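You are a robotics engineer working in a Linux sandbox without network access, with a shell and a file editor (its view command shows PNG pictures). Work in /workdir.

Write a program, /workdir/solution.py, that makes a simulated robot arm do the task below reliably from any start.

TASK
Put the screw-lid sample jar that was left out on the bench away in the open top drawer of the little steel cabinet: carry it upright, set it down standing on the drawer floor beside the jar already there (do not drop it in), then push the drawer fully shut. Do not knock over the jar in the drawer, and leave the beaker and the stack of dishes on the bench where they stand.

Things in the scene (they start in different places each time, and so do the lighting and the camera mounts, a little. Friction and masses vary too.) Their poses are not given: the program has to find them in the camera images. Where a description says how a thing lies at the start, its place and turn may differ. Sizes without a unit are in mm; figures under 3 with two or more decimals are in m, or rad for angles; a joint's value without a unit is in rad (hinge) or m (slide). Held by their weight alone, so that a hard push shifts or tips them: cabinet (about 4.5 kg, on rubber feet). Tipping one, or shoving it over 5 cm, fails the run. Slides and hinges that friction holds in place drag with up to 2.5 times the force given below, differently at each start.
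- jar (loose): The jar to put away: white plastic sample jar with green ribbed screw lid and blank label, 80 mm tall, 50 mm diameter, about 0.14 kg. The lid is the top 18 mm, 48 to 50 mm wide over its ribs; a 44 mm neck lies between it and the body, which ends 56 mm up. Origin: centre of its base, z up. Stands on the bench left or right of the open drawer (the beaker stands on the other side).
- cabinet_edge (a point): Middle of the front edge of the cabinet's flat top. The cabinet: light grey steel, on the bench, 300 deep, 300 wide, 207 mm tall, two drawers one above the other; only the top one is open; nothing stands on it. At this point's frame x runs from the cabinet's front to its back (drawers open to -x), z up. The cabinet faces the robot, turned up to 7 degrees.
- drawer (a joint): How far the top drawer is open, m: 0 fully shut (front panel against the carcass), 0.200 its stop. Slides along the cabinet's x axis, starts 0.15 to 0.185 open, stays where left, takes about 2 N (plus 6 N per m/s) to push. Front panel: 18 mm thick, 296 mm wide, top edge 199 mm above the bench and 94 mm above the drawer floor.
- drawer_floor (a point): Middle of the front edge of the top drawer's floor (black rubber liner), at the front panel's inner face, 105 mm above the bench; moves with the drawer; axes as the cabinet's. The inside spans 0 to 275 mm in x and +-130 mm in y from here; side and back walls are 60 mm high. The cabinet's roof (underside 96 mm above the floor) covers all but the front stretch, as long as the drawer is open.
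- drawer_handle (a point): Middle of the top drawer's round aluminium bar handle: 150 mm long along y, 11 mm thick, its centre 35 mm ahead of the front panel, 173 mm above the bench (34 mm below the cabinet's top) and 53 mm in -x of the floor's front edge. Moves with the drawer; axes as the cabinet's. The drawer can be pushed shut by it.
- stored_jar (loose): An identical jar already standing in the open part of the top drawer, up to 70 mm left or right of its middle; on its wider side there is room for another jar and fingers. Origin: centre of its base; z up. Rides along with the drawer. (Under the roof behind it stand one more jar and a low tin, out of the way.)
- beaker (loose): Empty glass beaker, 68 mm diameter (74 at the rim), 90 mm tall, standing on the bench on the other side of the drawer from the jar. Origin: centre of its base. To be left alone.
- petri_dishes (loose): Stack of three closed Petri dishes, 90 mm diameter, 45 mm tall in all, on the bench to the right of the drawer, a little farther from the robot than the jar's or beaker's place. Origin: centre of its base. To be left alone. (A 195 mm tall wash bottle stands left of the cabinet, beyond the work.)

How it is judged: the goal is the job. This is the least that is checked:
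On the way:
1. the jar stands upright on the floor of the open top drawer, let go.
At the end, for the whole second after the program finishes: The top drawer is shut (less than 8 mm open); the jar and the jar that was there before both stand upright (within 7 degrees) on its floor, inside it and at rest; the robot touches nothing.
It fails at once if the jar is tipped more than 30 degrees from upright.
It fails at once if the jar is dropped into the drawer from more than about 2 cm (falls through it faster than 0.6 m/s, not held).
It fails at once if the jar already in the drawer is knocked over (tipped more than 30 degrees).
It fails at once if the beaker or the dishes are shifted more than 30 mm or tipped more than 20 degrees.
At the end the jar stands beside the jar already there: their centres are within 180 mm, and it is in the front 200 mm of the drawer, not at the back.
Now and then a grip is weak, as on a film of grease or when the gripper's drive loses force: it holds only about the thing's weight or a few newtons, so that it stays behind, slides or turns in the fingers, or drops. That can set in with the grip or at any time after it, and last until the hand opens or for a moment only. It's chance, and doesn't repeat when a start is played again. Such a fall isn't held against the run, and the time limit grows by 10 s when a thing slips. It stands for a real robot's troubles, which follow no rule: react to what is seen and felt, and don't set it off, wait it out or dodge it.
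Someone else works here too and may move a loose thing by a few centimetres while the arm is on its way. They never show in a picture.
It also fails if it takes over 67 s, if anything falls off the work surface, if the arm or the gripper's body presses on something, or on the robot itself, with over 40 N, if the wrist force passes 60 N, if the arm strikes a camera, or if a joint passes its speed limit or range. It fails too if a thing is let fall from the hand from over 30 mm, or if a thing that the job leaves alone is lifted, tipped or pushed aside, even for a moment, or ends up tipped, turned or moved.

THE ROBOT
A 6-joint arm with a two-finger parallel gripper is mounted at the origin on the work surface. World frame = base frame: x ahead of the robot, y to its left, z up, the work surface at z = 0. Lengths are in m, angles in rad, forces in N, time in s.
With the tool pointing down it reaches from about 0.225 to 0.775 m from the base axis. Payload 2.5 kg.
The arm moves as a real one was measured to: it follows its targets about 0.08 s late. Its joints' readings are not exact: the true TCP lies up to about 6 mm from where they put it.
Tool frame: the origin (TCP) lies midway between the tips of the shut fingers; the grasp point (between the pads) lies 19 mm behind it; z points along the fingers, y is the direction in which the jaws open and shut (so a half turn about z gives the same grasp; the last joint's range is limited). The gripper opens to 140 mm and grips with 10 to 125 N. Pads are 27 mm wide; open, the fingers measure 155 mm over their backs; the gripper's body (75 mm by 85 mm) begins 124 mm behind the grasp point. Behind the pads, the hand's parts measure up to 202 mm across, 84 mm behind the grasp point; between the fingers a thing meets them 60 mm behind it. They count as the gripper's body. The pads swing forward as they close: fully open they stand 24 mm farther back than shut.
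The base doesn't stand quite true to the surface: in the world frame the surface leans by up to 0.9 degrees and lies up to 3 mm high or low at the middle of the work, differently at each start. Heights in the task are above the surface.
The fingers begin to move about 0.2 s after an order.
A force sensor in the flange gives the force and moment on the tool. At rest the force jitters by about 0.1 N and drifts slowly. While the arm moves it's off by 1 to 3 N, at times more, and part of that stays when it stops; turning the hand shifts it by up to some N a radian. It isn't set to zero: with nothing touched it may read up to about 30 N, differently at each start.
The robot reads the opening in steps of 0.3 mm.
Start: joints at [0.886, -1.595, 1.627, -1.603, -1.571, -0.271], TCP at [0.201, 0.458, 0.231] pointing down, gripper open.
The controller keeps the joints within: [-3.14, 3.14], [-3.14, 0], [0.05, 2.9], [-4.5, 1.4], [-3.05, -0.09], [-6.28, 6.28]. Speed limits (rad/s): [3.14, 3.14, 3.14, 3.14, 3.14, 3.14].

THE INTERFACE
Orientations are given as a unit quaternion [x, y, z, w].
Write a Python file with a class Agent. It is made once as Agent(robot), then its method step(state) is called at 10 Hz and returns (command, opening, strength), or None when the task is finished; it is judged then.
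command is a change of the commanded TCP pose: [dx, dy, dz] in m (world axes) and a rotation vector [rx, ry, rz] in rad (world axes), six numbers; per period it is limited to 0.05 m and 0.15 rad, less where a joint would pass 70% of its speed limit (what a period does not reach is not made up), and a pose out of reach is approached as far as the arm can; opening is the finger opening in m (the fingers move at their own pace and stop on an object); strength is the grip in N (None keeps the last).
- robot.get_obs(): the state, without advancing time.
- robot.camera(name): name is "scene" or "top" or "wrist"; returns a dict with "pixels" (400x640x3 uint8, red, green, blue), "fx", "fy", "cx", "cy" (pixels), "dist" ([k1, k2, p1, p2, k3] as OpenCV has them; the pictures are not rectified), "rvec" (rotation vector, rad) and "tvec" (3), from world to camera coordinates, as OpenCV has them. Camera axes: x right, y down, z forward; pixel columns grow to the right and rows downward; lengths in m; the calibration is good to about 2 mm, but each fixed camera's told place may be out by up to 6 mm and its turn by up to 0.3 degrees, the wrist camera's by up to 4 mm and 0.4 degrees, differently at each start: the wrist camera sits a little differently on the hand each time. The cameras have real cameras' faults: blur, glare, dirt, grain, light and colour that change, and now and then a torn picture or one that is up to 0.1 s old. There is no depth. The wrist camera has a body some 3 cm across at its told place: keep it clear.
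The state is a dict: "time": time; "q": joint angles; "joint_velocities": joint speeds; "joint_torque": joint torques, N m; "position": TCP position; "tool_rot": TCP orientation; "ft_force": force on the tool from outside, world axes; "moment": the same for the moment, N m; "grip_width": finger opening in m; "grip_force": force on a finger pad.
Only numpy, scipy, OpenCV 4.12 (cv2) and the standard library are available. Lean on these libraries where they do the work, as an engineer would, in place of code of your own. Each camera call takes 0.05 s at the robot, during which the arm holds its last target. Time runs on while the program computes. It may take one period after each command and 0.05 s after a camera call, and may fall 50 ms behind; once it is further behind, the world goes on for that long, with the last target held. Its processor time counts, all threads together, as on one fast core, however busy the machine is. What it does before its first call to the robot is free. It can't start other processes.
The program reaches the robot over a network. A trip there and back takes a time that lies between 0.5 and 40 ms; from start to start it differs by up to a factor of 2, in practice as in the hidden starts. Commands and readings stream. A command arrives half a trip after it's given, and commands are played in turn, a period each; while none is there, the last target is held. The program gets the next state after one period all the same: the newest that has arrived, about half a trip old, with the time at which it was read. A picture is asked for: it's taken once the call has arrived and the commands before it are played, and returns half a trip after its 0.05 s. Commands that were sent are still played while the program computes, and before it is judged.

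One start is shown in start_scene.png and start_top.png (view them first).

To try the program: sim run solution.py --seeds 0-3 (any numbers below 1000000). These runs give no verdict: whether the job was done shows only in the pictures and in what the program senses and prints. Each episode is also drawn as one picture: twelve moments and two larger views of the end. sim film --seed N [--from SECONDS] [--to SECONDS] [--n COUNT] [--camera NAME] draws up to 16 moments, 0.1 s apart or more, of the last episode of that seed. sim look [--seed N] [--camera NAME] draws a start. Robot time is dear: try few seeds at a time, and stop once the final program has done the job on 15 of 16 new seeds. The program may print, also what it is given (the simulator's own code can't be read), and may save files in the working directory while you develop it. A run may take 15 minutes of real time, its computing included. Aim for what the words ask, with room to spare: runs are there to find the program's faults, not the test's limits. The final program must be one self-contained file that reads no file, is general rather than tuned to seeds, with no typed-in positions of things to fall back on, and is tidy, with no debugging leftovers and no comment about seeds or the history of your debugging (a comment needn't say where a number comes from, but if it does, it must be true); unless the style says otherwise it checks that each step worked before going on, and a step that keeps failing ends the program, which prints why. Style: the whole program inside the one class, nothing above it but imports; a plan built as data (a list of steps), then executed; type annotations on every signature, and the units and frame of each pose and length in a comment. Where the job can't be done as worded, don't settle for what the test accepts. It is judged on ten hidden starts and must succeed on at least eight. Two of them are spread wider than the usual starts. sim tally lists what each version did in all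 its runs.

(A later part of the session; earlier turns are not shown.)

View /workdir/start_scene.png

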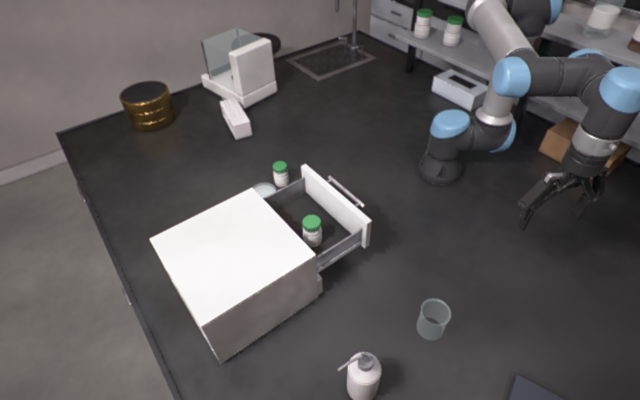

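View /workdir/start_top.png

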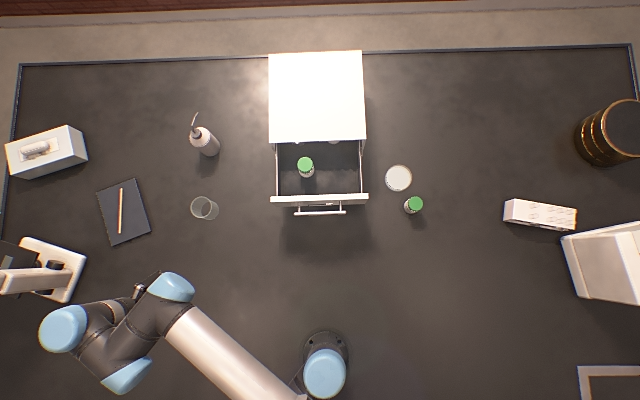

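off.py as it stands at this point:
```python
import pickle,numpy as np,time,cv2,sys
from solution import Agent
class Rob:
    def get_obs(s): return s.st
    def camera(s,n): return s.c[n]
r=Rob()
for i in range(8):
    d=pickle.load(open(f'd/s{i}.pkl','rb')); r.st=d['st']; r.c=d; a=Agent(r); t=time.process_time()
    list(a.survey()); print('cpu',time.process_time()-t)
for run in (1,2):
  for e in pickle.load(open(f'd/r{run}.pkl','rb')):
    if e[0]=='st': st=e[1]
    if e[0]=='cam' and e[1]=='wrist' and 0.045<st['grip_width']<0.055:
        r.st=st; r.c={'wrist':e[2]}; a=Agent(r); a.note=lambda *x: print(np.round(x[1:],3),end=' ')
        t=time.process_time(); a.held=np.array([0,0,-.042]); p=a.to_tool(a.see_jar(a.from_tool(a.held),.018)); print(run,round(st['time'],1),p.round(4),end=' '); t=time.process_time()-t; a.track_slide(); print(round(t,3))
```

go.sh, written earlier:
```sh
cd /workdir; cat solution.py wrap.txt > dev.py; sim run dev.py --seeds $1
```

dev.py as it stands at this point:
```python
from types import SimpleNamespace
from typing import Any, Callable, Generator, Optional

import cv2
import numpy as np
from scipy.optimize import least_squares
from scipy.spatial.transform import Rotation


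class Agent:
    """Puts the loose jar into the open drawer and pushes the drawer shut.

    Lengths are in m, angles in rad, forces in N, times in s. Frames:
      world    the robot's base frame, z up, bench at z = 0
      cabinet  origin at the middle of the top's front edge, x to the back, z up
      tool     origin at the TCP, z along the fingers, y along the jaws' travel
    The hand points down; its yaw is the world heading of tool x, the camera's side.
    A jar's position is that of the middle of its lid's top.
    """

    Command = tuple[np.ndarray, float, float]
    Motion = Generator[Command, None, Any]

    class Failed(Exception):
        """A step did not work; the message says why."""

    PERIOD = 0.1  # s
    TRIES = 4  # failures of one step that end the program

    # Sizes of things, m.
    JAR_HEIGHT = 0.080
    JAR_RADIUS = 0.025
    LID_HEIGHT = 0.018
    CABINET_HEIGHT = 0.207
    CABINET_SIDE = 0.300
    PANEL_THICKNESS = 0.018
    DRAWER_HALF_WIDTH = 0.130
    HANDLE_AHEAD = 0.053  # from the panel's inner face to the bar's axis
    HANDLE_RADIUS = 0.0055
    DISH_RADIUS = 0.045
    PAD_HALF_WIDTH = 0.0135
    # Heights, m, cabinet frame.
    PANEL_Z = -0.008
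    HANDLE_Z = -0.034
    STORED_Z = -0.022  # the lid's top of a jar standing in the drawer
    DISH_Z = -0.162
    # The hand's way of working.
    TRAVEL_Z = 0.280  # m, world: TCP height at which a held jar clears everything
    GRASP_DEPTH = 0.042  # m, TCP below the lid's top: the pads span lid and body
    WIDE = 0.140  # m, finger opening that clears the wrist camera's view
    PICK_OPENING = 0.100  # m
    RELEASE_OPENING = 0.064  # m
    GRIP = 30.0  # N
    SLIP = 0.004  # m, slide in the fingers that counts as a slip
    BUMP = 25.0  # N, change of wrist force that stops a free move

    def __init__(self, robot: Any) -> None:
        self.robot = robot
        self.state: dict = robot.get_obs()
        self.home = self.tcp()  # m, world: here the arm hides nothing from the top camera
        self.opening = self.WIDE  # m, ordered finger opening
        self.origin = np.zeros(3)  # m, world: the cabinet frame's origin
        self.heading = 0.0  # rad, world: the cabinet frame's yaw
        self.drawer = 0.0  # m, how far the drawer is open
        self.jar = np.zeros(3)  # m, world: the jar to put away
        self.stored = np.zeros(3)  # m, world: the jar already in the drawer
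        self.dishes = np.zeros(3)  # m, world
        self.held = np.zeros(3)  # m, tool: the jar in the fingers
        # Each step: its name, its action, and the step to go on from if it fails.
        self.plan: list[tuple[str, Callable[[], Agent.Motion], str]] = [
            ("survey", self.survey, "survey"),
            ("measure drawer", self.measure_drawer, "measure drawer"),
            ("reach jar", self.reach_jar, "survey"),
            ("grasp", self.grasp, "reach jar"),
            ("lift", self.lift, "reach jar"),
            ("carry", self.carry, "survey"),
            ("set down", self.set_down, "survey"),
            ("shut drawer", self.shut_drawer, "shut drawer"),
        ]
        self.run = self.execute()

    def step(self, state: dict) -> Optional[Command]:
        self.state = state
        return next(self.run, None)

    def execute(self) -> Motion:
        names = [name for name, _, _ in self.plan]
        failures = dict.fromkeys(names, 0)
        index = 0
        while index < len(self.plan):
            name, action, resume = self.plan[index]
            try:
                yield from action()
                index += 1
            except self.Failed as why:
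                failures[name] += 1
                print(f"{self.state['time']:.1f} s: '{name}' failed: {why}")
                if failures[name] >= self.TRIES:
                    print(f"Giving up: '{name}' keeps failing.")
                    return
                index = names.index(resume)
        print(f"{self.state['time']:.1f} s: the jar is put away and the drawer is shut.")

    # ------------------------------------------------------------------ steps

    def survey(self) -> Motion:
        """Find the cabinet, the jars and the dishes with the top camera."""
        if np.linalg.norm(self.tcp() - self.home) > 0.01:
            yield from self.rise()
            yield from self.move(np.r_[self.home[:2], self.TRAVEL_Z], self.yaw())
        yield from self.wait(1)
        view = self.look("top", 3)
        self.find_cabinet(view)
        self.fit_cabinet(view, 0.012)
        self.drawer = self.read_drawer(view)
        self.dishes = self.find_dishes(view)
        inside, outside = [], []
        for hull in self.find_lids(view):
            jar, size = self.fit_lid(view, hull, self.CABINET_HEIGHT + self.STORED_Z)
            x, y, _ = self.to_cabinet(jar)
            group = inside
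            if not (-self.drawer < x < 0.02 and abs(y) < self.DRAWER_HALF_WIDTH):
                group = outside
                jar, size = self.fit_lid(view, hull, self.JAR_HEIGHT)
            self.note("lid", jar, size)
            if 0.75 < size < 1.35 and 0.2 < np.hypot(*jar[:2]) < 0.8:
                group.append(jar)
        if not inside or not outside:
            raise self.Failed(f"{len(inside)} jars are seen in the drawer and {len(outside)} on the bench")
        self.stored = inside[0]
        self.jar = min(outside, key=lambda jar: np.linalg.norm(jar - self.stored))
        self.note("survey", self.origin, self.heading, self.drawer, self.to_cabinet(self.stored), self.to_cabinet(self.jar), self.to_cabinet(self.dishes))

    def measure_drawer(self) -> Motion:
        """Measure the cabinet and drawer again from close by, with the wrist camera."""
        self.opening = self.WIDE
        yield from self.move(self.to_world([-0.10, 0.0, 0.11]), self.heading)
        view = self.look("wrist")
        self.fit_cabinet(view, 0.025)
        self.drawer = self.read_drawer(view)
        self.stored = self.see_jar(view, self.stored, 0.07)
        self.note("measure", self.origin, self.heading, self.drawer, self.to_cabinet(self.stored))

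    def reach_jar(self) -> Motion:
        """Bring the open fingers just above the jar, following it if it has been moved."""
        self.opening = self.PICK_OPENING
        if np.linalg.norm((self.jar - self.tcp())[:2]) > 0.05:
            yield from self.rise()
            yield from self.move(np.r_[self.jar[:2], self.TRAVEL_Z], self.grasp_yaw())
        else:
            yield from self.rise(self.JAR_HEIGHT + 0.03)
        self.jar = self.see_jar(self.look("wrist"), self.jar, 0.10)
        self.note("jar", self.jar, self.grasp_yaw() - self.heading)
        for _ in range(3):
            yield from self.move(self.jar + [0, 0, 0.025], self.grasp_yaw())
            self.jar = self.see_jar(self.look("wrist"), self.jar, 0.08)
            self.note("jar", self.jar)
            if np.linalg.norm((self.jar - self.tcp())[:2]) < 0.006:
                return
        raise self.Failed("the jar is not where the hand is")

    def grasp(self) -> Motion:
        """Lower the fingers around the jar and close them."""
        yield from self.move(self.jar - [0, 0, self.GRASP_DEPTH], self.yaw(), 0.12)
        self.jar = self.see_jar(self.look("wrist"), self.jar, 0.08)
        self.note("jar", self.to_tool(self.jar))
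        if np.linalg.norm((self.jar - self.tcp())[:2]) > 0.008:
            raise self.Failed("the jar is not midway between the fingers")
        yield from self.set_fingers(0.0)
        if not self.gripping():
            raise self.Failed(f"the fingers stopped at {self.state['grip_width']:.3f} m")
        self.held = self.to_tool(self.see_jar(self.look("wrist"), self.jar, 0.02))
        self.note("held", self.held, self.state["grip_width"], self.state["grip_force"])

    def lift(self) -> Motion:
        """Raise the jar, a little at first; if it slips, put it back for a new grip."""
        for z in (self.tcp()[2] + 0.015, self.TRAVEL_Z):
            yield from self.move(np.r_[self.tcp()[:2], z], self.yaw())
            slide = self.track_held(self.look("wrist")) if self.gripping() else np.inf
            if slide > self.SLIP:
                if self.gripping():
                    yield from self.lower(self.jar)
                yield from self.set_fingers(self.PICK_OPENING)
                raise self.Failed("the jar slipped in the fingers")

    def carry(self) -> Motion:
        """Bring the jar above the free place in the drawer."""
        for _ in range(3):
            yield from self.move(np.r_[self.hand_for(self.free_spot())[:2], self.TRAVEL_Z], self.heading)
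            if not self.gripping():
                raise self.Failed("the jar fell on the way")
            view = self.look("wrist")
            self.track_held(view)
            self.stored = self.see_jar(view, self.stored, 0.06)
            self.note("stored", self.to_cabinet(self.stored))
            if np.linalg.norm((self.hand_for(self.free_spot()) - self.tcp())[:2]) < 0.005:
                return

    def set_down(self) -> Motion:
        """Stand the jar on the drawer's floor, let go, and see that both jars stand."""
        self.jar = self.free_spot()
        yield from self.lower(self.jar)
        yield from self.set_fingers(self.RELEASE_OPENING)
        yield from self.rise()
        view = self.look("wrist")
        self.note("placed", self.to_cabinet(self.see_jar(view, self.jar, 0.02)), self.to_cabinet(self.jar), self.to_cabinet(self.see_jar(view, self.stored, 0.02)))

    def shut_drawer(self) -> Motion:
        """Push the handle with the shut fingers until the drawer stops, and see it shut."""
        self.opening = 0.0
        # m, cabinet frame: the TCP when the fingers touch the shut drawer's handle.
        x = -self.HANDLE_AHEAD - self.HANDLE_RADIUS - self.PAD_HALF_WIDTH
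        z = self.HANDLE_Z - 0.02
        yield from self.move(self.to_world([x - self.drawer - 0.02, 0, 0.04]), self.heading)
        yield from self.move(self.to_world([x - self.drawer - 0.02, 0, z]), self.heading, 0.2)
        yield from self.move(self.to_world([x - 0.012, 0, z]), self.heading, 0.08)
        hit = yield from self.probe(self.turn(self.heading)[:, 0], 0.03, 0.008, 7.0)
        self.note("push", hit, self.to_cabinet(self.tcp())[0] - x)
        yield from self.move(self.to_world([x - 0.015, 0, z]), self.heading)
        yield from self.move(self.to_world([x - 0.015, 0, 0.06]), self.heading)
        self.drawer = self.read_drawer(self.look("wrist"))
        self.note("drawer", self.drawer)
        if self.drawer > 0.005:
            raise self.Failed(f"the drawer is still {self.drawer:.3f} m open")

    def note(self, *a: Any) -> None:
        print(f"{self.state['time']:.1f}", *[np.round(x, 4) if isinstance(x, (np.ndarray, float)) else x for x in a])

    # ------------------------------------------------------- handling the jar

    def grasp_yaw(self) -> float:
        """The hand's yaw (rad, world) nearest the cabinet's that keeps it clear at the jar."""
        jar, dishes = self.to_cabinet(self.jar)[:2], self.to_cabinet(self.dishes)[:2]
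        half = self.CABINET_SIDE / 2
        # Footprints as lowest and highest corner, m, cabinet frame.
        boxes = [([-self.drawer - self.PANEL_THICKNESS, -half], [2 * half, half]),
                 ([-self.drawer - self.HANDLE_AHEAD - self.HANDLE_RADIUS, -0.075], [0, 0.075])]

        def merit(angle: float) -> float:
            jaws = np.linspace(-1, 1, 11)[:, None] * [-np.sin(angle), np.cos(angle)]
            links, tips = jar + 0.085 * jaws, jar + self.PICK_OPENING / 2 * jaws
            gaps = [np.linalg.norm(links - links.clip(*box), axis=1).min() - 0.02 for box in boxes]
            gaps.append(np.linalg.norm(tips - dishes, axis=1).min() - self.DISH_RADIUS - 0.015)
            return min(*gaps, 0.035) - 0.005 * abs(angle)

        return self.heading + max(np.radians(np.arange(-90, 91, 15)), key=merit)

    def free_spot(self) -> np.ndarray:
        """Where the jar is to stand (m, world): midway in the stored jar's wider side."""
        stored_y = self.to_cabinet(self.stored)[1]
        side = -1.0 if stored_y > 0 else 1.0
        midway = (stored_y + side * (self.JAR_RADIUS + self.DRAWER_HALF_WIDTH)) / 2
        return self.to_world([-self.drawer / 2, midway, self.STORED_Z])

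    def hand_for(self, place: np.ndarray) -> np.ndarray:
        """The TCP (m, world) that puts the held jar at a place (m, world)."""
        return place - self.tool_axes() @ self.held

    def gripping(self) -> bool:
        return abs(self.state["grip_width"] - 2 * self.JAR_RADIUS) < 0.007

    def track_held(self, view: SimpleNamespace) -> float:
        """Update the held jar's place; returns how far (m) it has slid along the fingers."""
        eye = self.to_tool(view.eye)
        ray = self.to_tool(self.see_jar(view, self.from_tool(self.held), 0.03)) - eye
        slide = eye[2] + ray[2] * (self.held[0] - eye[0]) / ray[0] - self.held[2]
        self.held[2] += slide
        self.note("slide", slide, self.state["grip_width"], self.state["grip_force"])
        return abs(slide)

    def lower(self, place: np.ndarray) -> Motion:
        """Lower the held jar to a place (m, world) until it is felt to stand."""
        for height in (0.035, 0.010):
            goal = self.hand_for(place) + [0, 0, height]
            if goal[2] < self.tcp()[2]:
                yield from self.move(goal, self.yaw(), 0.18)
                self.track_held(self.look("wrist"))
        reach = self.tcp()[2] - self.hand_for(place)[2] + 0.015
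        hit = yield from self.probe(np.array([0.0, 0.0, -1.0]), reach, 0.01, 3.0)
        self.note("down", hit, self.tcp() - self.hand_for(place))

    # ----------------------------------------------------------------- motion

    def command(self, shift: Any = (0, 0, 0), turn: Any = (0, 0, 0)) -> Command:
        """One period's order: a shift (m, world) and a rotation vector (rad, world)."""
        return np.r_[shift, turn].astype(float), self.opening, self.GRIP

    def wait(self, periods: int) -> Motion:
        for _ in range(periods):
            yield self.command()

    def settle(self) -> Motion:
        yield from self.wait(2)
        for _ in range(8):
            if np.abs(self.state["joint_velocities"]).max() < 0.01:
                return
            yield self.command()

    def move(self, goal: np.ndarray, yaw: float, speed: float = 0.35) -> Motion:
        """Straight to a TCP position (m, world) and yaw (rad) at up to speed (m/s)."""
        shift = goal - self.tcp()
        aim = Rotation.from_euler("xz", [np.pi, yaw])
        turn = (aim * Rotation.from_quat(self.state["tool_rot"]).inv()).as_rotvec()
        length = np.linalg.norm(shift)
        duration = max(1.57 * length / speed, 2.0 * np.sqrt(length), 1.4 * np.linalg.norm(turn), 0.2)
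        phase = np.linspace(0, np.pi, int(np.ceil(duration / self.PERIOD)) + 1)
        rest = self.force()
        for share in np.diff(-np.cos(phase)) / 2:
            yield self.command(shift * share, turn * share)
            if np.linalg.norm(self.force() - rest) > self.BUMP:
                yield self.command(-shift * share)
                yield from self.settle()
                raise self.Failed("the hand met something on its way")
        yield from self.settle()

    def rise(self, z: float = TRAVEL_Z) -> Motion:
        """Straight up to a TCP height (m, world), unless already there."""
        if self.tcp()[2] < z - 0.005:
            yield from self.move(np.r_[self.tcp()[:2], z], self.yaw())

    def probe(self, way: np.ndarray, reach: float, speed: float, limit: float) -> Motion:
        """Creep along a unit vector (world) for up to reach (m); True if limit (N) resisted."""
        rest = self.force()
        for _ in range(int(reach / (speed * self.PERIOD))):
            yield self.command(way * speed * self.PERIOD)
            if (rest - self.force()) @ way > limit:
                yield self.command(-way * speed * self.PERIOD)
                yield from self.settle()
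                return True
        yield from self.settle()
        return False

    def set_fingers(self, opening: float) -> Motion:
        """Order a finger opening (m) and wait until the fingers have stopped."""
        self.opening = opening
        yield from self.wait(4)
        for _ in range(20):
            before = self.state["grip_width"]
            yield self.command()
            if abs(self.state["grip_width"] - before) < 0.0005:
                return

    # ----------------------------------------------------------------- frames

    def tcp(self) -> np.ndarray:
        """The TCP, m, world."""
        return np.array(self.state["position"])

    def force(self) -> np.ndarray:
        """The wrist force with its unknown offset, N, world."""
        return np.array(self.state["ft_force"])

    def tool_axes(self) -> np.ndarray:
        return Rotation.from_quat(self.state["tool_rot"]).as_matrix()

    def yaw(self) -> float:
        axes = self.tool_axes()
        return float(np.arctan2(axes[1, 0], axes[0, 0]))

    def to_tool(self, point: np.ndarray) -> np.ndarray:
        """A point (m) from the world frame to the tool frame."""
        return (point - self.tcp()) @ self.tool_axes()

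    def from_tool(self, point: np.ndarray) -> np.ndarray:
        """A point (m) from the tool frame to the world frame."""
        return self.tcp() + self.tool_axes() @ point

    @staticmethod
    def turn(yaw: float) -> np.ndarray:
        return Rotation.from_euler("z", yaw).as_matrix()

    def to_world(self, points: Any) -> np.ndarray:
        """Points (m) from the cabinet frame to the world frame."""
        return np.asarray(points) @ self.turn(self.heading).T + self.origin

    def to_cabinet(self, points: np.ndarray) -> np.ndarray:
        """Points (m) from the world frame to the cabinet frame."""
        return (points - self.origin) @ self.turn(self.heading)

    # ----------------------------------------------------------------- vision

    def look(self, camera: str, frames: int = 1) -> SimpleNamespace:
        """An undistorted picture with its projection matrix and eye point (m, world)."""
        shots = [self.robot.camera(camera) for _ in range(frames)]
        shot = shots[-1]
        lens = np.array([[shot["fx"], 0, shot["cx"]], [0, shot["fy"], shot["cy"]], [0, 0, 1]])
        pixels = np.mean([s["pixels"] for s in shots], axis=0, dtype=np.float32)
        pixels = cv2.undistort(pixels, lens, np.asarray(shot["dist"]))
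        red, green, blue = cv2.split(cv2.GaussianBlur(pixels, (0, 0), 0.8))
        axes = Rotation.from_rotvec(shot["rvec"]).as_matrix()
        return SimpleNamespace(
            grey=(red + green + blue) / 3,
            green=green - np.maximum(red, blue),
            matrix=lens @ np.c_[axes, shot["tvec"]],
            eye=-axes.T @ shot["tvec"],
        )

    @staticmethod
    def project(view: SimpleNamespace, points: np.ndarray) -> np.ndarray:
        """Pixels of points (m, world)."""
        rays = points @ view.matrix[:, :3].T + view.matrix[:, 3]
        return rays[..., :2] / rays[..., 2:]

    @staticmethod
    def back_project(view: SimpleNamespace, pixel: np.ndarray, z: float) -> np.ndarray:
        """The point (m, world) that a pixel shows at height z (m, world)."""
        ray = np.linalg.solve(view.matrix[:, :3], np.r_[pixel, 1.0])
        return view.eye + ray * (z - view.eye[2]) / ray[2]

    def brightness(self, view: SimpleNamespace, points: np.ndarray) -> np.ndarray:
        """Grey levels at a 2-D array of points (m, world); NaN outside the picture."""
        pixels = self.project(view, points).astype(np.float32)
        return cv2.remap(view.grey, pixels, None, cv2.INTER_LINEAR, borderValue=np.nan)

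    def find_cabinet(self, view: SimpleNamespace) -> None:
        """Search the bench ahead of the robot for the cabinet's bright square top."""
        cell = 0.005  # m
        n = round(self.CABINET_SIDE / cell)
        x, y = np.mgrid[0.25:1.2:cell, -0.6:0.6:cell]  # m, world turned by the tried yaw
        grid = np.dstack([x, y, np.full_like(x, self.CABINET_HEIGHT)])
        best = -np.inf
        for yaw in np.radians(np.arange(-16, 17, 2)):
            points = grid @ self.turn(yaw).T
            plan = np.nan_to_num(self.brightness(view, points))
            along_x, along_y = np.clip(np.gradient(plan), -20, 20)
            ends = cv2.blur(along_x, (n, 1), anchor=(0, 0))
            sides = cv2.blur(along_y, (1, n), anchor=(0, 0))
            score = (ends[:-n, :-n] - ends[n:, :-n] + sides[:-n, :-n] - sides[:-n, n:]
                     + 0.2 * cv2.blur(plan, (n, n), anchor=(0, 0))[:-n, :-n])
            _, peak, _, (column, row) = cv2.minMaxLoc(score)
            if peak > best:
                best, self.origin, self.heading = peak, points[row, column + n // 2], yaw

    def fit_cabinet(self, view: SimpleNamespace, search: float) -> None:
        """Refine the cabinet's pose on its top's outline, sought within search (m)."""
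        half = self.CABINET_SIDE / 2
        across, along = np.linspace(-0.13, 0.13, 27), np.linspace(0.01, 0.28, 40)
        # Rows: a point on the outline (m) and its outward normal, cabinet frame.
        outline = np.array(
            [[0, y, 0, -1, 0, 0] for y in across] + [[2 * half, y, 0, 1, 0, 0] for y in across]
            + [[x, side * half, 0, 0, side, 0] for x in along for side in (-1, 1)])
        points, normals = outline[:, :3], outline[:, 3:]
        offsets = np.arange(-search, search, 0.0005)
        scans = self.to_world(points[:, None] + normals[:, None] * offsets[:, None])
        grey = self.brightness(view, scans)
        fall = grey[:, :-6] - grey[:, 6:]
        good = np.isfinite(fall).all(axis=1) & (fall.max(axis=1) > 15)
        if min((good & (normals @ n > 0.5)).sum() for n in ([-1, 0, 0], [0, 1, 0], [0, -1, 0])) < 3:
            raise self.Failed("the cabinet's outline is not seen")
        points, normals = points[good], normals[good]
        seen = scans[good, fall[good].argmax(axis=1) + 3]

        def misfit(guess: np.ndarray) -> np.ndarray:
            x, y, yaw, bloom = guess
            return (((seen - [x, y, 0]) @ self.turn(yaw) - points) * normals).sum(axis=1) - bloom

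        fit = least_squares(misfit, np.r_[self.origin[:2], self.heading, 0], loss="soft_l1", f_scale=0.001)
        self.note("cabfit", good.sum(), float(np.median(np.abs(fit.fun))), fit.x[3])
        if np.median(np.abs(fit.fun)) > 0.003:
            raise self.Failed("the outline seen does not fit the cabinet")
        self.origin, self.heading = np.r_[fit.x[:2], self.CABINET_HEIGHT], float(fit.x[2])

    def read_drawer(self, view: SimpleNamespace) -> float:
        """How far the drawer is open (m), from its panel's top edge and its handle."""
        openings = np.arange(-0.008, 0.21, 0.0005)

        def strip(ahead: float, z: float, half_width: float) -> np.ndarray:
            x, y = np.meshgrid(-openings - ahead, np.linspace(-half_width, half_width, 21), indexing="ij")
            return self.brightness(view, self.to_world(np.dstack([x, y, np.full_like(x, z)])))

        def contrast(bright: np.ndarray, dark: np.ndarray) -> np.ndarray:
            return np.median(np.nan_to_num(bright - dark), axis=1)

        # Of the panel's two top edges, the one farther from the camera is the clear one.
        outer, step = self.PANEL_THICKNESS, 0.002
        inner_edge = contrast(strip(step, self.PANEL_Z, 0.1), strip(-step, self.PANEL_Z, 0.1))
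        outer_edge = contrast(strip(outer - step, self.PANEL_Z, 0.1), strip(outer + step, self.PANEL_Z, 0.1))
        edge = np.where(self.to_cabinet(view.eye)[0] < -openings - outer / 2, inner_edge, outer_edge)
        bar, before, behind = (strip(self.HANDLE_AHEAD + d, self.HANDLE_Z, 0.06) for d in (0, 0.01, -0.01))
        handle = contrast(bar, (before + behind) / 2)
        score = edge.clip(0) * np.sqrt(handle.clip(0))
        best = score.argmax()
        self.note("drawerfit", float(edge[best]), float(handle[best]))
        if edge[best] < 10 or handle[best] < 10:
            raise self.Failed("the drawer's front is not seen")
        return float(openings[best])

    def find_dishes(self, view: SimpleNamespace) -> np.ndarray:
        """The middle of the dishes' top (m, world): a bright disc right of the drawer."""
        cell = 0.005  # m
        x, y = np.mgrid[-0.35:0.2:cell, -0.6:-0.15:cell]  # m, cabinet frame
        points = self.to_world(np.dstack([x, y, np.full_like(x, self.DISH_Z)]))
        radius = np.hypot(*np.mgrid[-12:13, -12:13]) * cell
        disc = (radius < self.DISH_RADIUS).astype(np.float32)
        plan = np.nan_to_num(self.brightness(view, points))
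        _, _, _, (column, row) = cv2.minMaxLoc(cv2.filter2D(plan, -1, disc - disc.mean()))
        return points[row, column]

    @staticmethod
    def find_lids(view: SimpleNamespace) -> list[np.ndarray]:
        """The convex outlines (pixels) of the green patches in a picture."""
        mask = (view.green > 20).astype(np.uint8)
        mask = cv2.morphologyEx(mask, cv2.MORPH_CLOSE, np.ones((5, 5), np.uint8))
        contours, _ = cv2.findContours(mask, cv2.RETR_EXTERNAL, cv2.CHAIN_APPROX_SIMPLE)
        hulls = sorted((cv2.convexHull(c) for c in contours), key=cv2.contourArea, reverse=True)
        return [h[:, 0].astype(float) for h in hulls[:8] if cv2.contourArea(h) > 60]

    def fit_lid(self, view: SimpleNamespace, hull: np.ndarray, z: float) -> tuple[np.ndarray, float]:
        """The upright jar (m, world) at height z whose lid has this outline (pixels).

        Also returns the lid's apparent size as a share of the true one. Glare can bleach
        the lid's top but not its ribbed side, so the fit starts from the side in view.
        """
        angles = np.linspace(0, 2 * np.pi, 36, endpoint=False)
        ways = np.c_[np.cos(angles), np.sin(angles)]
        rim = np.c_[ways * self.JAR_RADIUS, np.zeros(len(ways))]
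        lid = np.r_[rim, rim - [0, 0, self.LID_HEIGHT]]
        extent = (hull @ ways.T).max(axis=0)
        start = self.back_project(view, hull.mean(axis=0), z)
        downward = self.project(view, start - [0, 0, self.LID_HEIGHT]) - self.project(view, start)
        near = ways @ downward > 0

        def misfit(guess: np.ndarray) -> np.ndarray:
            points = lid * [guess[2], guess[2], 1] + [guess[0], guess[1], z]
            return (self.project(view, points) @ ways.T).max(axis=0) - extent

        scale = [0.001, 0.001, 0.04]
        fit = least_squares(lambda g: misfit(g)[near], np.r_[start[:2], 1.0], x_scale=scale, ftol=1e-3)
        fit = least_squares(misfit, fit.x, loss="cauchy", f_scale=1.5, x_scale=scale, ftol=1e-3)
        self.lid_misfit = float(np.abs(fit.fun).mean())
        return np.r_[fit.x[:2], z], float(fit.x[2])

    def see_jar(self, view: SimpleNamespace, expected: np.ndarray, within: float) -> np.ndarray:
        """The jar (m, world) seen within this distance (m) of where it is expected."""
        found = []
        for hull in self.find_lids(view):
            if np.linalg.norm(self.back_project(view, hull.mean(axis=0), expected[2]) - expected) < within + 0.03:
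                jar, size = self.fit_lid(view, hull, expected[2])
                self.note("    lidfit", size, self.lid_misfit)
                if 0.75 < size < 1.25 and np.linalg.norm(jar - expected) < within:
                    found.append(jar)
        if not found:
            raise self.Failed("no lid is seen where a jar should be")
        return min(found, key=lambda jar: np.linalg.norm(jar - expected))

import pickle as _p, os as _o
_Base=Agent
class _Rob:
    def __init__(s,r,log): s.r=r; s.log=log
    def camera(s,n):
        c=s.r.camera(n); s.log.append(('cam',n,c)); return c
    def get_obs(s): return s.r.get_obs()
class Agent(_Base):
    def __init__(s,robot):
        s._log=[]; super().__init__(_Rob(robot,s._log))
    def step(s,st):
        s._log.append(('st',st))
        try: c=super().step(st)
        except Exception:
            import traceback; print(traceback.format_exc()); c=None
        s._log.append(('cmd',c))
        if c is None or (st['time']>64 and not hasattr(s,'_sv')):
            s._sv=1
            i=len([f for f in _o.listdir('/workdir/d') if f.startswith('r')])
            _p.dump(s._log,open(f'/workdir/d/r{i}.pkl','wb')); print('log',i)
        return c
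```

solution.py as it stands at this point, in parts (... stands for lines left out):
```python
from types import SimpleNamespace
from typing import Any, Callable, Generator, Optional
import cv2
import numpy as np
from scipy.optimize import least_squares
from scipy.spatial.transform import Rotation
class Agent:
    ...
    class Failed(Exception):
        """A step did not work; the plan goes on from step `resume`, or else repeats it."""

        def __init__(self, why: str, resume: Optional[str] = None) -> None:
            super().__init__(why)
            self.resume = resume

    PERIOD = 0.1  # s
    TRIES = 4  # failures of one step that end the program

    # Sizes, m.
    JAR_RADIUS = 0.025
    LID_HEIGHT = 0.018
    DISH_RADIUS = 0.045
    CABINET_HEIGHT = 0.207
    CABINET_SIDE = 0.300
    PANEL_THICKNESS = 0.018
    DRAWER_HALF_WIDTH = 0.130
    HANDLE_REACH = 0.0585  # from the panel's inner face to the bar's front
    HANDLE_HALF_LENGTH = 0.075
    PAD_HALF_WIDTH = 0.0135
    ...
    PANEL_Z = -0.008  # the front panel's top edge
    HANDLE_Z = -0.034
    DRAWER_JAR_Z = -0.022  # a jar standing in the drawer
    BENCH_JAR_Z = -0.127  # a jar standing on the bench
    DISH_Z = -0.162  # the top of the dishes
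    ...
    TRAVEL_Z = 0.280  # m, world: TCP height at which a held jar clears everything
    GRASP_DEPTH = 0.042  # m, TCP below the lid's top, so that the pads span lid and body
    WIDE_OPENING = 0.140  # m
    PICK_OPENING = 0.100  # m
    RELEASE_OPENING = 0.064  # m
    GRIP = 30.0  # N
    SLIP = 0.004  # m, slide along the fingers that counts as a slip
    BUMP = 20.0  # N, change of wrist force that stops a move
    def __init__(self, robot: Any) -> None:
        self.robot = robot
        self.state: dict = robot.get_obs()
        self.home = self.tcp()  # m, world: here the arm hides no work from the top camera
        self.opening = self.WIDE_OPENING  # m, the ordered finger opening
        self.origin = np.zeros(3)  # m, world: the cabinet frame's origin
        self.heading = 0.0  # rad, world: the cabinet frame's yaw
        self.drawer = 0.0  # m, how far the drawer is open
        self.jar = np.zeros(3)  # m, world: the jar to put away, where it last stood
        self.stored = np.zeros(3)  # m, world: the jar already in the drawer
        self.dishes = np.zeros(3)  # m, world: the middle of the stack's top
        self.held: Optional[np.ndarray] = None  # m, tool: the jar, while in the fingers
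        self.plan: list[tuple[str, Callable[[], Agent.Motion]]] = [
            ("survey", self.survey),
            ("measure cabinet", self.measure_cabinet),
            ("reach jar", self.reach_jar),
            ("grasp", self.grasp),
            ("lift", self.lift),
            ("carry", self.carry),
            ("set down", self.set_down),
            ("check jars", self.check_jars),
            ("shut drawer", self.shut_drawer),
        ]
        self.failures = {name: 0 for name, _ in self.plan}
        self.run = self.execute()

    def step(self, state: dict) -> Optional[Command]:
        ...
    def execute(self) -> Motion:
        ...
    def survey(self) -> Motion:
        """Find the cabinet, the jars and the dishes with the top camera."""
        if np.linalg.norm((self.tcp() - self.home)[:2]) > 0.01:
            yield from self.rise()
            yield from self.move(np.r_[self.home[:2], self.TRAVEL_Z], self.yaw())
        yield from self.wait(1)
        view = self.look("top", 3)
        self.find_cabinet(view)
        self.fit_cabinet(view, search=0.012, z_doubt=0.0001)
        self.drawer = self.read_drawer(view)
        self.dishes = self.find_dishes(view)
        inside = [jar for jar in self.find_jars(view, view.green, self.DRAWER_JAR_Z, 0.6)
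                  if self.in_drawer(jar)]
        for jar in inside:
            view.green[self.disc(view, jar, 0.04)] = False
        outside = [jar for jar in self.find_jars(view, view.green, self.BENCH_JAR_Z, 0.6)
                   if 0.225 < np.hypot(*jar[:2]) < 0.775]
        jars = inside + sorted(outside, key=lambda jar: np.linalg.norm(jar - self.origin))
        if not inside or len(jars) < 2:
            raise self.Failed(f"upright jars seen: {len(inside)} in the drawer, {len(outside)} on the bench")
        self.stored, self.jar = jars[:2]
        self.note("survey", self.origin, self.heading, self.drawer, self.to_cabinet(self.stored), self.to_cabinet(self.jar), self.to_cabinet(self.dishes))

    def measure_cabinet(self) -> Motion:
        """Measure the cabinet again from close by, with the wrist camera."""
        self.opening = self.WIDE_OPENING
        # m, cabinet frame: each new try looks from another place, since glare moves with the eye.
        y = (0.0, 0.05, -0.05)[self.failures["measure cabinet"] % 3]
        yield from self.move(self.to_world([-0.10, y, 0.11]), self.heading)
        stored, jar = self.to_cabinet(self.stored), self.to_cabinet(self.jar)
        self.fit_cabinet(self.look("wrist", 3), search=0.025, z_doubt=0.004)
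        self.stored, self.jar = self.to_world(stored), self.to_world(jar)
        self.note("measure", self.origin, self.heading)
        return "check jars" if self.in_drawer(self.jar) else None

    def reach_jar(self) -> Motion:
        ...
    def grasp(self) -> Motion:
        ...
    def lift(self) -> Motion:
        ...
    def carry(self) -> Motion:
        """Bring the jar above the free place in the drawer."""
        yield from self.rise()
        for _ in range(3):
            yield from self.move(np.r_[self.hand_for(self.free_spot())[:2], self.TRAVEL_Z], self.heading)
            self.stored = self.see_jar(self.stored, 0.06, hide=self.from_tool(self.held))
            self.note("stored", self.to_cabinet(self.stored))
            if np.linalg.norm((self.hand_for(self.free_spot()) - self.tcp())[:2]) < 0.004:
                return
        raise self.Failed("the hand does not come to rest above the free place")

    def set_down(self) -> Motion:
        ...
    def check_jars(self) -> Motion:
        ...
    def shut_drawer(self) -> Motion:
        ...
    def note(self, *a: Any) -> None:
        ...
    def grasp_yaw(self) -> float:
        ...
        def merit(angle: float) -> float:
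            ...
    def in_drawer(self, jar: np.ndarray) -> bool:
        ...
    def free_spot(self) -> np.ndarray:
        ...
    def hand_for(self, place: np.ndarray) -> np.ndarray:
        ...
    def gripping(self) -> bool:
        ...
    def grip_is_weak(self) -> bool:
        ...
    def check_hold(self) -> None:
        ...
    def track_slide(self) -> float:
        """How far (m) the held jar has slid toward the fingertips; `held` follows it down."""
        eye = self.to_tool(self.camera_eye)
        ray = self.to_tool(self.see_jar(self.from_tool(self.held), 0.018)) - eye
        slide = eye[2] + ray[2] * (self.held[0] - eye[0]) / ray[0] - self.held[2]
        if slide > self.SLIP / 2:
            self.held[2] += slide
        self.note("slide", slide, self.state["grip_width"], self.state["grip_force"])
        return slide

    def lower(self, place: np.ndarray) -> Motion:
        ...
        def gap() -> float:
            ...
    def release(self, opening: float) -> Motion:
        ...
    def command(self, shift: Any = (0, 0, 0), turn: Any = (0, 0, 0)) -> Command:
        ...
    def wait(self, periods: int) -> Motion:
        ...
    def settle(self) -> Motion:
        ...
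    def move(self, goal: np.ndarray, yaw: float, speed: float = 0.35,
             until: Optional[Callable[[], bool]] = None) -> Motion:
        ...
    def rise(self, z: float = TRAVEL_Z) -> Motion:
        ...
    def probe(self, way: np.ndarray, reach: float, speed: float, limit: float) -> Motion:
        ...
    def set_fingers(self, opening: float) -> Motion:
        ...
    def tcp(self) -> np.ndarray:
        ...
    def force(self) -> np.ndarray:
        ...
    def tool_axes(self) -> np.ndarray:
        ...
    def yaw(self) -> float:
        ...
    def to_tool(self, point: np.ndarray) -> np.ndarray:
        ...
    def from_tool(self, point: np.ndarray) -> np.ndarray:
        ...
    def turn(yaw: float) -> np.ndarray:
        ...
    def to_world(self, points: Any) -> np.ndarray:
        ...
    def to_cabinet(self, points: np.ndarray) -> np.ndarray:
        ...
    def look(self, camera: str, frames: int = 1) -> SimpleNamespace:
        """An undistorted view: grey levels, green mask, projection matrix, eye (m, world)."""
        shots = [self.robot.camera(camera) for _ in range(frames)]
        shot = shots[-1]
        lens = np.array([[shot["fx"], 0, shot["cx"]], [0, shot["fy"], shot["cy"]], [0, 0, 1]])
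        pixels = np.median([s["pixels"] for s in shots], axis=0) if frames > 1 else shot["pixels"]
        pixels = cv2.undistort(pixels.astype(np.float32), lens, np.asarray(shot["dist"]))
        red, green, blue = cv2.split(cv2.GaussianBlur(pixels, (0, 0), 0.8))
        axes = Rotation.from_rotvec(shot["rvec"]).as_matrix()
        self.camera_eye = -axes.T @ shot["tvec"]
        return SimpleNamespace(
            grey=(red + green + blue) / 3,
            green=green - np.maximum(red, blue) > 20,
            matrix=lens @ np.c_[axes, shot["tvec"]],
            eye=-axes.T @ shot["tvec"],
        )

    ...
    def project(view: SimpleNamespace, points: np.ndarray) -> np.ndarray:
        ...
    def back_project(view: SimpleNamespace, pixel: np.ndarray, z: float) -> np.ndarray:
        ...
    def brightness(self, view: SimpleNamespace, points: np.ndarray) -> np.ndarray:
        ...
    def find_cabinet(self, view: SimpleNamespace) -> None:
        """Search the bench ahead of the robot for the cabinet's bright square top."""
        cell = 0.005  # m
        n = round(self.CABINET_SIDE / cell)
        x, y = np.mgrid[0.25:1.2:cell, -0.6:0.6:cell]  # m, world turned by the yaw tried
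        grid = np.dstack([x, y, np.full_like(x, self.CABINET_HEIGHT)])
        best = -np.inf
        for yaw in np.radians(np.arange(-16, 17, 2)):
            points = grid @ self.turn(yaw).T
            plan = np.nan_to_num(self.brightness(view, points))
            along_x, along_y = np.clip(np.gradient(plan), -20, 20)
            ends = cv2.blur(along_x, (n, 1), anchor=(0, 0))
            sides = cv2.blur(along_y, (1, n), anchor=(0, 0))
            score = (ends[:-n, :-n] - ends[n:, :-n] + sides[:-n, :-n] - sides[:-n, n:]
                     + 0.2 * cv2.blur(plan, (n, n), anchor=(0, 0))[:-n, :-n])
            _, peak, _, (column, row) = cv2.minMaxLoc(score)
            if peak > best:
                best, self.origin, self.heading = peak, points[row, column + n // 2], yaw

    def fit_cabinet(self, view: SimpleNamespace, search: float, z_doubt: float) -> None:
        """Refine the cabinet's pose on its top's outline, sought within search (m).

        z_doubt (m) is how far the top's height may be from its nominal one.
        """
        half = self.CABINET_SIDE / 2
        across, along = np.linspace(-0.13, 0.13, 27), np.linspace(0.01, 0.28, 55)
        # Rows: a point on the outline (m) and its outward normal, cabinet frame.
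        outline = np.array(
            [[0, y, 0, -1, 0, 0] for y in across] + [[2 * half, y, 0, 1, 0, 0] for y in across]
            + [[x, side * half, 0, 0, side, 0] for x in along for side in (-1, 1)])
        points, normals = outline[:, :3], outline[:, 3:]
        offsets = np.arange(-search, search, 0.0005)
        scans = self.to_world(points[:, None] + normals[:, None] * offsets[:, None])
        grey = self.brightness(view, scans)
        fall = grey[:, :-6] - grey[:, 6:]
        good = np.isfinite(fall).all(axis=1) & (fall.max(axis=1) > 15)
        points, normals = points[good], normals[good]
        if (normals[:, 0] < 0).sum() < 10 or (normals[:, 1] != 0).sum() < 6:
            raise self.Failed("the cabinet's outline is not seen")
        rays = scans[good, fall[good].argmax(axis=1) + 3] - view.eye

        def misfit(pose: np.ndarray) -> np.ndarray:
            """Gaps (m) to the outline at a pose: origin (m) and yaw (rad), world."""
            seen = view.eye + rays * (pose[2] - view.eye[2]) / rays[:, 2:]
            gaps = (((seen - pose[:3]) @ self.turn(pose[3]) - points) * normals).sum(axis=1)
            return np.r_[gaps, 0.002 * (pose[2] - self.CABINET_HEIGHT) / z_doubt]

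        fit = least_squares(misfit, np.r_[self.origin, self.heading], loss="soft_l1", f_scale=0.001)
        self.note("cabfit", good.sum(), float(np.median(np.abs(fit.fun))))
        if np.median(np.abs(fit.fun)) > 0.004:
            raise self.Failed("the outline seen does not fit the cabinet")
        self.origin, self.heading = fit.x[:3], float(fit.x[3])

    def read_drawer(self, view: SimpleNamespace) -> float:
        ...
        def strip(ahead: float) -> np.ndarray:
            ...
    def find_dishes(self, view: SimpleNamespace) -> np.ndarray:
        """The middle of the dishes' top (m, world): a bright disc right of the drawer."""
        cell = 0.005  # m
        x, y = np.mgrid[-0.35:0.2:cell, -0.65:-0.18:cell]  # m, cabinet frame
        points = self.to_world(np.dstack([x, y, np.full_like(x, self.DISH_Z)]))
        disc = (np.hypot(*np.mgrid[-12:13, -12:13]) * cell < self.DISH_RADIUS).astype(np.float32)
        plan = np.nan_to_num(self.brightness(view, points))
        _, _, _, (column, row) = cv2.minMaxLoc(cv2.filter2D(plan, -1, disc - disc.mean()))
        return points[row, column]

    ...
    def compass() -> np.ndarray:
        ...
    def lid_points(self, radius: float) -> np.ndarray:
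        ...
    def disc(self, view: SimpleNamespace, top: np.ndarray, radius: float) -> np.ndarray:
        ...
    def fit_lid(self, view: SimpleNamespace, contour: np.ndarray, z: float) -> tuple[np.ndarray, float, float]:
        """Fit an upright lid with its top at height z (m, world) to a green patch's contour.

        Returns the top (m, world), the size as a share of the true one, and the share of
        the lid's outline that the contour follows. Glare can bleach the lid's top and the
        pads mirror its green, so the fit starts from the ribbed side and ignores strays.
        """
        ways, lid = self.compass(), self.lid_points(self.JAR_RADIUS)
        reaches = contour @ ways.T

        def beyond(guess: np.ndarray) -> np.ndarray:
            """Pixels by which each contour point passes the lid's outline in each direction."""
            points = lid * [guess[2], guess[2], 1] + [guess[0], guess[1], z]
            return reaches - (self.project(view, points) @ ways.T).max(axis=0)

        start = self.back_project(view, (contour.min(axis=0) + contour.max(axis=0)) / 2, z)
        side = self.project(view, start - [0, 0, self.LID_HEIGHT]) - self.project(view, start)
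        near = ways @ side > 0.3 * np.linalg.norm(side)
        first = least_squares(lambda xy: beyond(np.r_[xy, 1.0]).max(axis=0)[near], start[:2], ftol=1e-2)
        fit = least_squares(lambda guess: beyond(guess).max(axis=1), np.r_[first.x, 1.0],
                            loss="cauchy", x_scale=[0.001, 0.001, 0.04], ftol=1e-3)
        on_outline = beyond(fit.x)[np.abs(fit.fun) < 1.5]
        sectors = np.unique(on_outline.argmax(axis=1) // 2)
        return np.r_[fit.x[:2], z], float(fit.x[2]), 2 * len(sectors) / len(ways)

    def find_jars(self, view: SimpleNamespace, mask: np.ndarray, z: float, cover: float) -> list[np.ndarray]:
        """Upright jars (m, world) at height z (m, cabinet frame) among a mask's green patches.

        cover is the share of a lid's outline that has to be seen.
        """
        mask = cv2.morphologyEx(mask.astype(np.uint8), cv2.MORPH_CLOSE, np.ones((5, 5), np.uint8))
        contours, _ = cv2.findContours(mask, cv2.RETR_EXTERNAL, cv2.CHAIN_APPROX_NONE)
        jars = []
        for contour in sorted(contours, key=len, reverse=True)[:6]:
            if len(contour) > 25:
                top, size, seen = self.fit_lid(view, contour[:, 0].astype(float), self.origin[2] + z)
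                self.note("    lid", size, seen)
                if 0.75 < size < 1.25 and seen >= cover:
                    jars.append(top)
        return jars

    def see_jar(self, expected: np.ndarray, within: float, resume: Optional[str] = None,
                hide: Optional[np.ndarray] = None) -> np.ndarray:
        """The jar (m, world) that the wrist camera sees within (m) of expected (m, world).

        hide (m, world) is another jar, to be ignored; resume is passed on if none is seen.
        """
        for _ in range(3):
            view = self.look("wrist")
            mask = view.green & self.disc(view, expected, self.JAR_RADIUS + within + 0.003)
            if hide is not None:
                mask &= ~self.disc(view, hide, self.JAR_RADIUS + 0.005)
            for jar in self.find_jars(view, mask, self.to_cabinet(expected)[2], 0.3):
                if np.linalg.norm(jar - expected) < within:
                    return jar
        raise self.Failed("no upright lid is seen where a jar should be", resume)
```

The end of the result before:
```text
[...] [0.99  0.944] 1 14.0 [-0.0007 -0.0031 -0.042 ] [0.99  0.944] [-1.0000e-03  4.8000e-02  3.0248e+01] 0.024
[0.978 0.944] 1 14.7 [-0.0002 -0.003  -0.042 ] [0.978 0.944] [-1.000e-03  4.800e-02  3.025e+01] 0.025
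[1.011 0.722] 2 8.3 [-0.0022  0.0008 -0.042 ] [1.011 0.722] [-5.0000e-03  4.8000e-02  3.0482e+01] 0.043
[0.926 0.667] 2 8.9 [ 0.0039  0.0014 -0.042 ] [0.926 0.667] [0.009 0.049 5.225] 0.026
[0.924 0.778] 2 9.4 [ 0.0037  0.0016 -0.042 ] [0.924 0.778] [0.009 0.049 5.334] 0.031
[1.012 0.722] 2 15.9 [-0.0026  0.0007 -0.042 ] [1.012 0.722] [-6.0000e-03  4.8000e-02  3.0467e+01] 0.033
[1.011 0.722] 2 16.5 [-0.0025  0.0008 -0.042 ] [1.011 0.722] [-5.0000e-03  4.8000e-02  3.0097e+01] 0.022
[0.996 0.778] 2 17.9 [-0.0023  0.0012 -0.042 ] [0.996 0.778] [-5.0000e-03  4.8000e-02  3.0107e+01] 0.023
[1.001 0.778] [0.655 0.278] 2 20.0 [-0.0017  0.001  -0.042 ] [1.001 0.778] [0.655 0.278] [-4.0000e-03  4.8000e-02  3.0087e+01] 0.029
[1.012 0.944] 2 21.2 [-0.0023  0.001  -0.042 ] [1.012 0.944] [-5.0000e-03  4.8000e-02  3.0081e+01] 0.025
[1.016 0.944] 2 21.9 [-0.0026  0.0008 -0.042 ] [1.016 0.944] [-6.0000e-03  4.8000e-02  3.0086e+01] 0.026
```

```bash
cd /workdir; cat > ed.py <<'E'
s=open('solution.py').read()
def rep(a,b):
    global s
    assert s.count(a)==1,(s.count(a),a); s=s.replace(a,b)
rep('''        _, _, _, (column, row) = cv2.minMaxLoc(cv2.filter2D(plan, -1, disc - disc.mean()))
        return points[row, column]''','''        _, _, _, (column, row) = cv2.minMaxLoc(cv2.matchTemplate(plan, disc, cv2.TM_CCOEFF_NORMED))
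        return points[row + n, column + n]''')
rep("np.mgrid[-12:13, -12:13]","np.mgrid[-n:n + 1, -n:n + 1]")
rep('''        cell = 0.005  # m
        x, y = np.mgrid[-0.35:0.2:cell, -0.65:-0.18:cell]''','''        cell, n = 0.005, 13  # m; cells from the template's middle to its side
        x, y = np.mgrid[-0.4:0.25:cell, -0.65:-0.15:cell]''')
rep("reaches = contour @ ways.T","reaches = contour @ ways.T + 0.5  # the edge lies half a pixel outside the contour")
rep("> 0.004:\n            raise self.Failed(\"the outline","> 0.006:\n            raise self.Failed(\"the outline")
rep("        self.camera_eye = -axes.T @ shot[\"tvec\"]\n","")
rep("        eye = self.to_tool(self.camera_eye)\n","        eye = self.wrist_eye\n")
rep('''        self.fit_cabinet(self.look("wrist", 3), search=0.025, z_doubt=0.004)
''','''        view = self.look("wrist", 3)
        self.wrist_eye = self.to_tool(view.eye)
        self.fit_cabinet(view, search=0.025, z_doubt=0.004)
''')
rep("        self.held: Optional","        self.wrist_eye = np.zeros(3)  # m, tool: the wrist camera\n        self.held: Optional")
rep("green=green - np.maximum(red, blue) > 20,","green=green - np.maximum(red, blue),")
rep("grey levels, green mask,","grey levels, greenness,")
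rep('''        for _ in range(3):
            view = self.look("wrist")
            mask = view.green & self''','''        for level in self.GREEN_LEVELS:
            view = self.look("wrist")
            mask = (view.green > level) & self''')
rep('''        inside = [jar for jar in self.find_jars(view, view.green, self.DRAWER_JAR_Z, 0.6)
                  if self.in_drawer(jar)]
        for jar in inside:
            view.green[self.disc(view, jar, 0.04)] = False
        outside = [jar for jar in self.find_jars(view, view.green, self.BENCH_JAR_Z, 0.6)''','''        mask = view.green > self.GREEN_LEVELS[self.failures["survey"] % len(self.GREEN_LEVELS)]
        inside = [jar for jar in self.find_jars(view, mask, self.DRAWER_JAR_Z, 0.6) if self.in_drawer(jar)]
        for jar in inside:
            mask &= ~self.disc(view, jar, 0.04)
        outside = [jar for jar in self.find_jars(view, mask, self.BENCH_JAR_Z, 0.6)''')
rep("that end the program\n","that end the program\n    GREEN_LEVELS = (20, 12, 30)  # grey levels by which a lid's green leads, tried in turn\n")
rep("if 0.75 < size < 1.25","if 0.7 < size < 1.3")
open('solution.py','w').write(s)
E
python3 ed.py; sed -i 's/a.held=np/a.wrist_eye=np.array([.0808,.0095,-.2236]); a.held=np/' off.py; OMP_NUM_THREADS=1 python3 off.py | grep survey; sh go.sh 2-5 | grep -v "   lid"
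```

```text
0.0 survey [ 0.6594 -0.0321  0.207 ] -0.1214 0.1785 [-0.1154  0.0497 -0.022 ] [-0.1968  0.3553 -0.127 ] [ 0.025 -0.31  -0.162]
0.0 survey [0.7023 0.0106 0.207 ] 0.0202 0.1555 [-0.069  -0.0276 -0.022 ] [-0.1954  0.312  -0.127 ] [-0.095 -0.36  -0.162]
0.0 survey [0.6236 0.1192 0.207 ] 0.106 0.1575 [-0.0958  0.0687 -0.022 ] [-0.1978 -0.4939 -0.127 ] [-0.07  -0.395 -0.162]
0.0 survey [0.6808 0.04   0.207 ] -0.098 0.172 [-0.0815 -0.0472 -0.022 ] [-0.167  -0.3516 -0.127 ] [-0.02  -0.345 -0.162]
0.0 survey [ 0.6744 -0.032   0.207 ] -0.0276 0.183 [-0.0967  0.0302 -0.022 ] [-0.1576  0.3569 -0.127 ] [-0.025 -0.25  -0.162]
0.0 survey [ 0.6692 -0.0632  0.207 ] -0.105 0.168 [-0.0982  0.0405 -0.022 ] [-0.1675 -0.3793 -0.127 ] [-0.03  -0.295 -0.162]
0.0 survey [0.6859 0.108  0.207 ] -0.0589 0.1505 [-0.026   0.0326 -0.022 ] [-0.2849  0.1725 -0.127 ] [-0.095 -0.395 -0.162]
0.0 survey [0.6929 0.1307 0.2072] -0.0623 0.162 [-0.0714 -0.0687 -0.022 ] [-0.3005  0.1929 -0.127 ] [-0.06  -0.425 -0.162]
seed 2: ran (30.02 s)
  peaks (forces smoothed over 0.04 s; joint_speed as a share of its limit): {'wrist_N': 15.63, 'joint_speed': 0.26}; upsets: ['jar was moved 19 mm at 5.9 s']
  printed:
    0.1 cabfit 164 0.001
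    0.1 drawerfit 119.8647
    0.1 survey [0.6808 0.0401 0.207 ] -0.098 0.172 [-0.0817 -0.0478 -0.022 ] [-0.1663 -0.3515 -0.127 ] [-0.02  -0.345 -0.162]
    3.1 cabfit 51 0.0001
    3.1 measure [0.6747 0.0399 0.21  ] -0.0859
    5.2 jar [ 0.4745 -0.2981  0.083 ] 0.0
    6.5 jar [ 0.491  -0.3057  0.083 ] 0.0
    7.0 jar [ 0.4913 -0.3056  0.083 ] 0.0
    8.2 jar [ 0.0001  0.0001 -0.042 ]
    8.9 held [ 0.0001  0.0004 -0.0416] 0.0478 29.9393
    9.4 slide 0.0001 0.0478 29.8828
    10.8 slide 0.0003 0.0478 29.9139
    13.0 stored [-0.0815 -0.0475 -0.022 ]
    13.0 slide 0.0005 0.0478 29.9079
    14.1 slide 0.0003 0.0478 29.9018
    14.9 slide -0.0 0.0478 29.9069
    16.1 down True 0.005
    17.6 placed [-0.1089  0.0527 -0.022 ] [-0.0819 -0.0476 -0.022 ]
    26.9 push True 0.003
    28.5 drawerfit 146.4364
    28.5 drawer 0.0
    28.5 s: the jar is put away and the drawer is shut.
    log 5
seed 3: ran (29.02 s, 0.05 s of it while the program computed)
  peaks (forces smoothed over 0.04 s; joint_speed as a share of its limit): {'wrist_N': 16.98, 'joint_speed': 0.25}; upsets: ['jar was moved 25 mm at 4.8 s']
  printed:
    0.1 cabfit 164 0.0012
    0.1 drawerfit 105.63
    0.1 survey [0.7023 0.0106 0.207 ] 0.0203 0.156 [-0.0691 -0.0275 -0.022 ] [-0.1952  0.3121 -0.127 ] [-0.095 -0.36  -0.162]
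    3.4 cabfit 51 0.0002
    3.4 measure [0.7032 0.0162 0.2131] 0.0355
    5.3 jar [0.4906 0.3466 0.0861] 0.0
    6.6 jar [0.491  0.3451 0.0861] 0.0
    7.8 jar [ 0.0004  0.0008 -0.042 ]
    8.4 held [ 0.0007  0.0013 -0.0416] 0.0478 30.0602
    9.0 slide -0.0001 0.0478 29.897
    10.4 slide 0.0002 0.0478 29.9208
    12.1 stored [-0.066  -0.0267 -0.022 ]
    12.1 slide 0.0012 0.0478 29.9178
    13.2 slide 0.001 0.0478 29.9132
    14.0 slide 0.0012 0.0478 29.9166
    15.7 down True 0.0011
    17.2 placed [-0.0915  0.0661 -0.022 ] [-0.0661 -0.0266 -0.022 ]
    25.9 push True 0.001
    27.5 drawerfit 217.6081
    27.5 drawer -0.001
    27.5 s: the jar is put away and the drawer is shut.
    log 3
seed 4: ran (29.87 s, 0.05 s of it while the program computed)
  peaks (forces smoothed over 0.04 s; joint_speed as a share of its limit): {'wrist_N': 13.47, 'joint_speed': 0.25}
  printed:
    0.1 cabfit 164 0.0006
    0.1 drawerfit 121.4037
    0.1 survey [ 0.6691 -0.0632  0.207 ] -0.1051 0.168 [-0.098   0.0404 -0.022 ] [-0.1674 -0.3796 -0.127 ] [-0.03  -0.295 -0.162]
    3.5 cabfit 51 0.0001
    3.5 measure [ 0.6812 -0.0608  0.2084] -0.0825
    5.7 jar [ 0.4698 -0.425   0.0814] 0.0
    7.0 jar [ 0.469  -0.4246  0.0814] 0.0
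    8.2 jar [-0.0002 -0.0003 -0.042 ]
    8.8 held [-0.0002 -0.0006 -0.0416] 0.0484 30.4469
    9.4 slide -0.0001 0.0481 30.1185
    10.8 slide 0.0004 0.0481 30.1273
    12.6 stored [-0.1029  0.04   -0.022 ]
    12.6 slide 0.0014 0.0481 30.1141
    13.7 slide 0.0001 0.0481 30.106
    14.5 slide 0.0004 0.0481 30.113
    16.5 down True -0.0014
    18.1 placed [-0.1012 -0.0579 -0.022 ] [-0.1028  0.0399 -0.022 ]
    26.7 push True -0.0001
    28.3 drawerfit 213.6752
    28.3 drawer -0.0005
    28.3 s: the jar is put away and the drawer is shut.
    log 6
seed 5: ran (27.84 s)
  peaks (forces smoothed over 0.04 s; joint_speed as a share of its limit): {'wrist_N': 13.67, 'joint_speed': 0.26}
  printed:
    0.1 cabfit 164 0.001
    0.1 drawerfit 87.3619
    0.1 survey [0.6859 0.108  0.207 ] -0.0591 0.1505 [-0.026   0.0325 -0.022 ] [-0.2849  0.1724 -0.127 ] [-0.095 -0.395 -0.162]
    2.9 cabfit 51 0.0002
    2.9 measure [0.6953 0.1096 0.2094] -0.0398
    4.5 jar [0.4162 0.2965 0.0824] 0.0
    5.8 jar [0.4149 0.2956 0.0824] 0.0
    7.0 jar [-0.0002  0.0005 -0.042 ]
    7.7 held [-0.0003  0.0015 -0.0416] 0.0481 30.0423
    8.3 slide 0.0 0.0481 29.8349
    9.7 slide -0.0005 0.0481 29.8615
    11.3 stored [-0.0297  0.0315 -0.022 ]
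    11.3 slide 0.0006 0.0481 29.8522
    12.5 slide 0.0006 0.0481 29.8446
    13.3 slide -0.0 0.0481 29.8479
    15.3 down True -0.0023
    16.9 placed [-0.084  -0.0605 -0.022 ] [-0.0296  0.0313 -0.022 ]
    24.8 push True -0.0024
    26.3 drawerfit 124.2909
    26.3 drawer -0.0005
    26.3 s: the jar is put away and the drawer is shut.
    log 4
seed 2 drawn, picture: /workdir/pics/film_15_2.png
seed 3 drawn, picture: /workdir/pics/film_15_3.png
seed 4 drawn, picture: /workdir/pics/film_15_4.png
seed 5 drawn, picture: /workdir/pics/film_15_5.png
4 run
```

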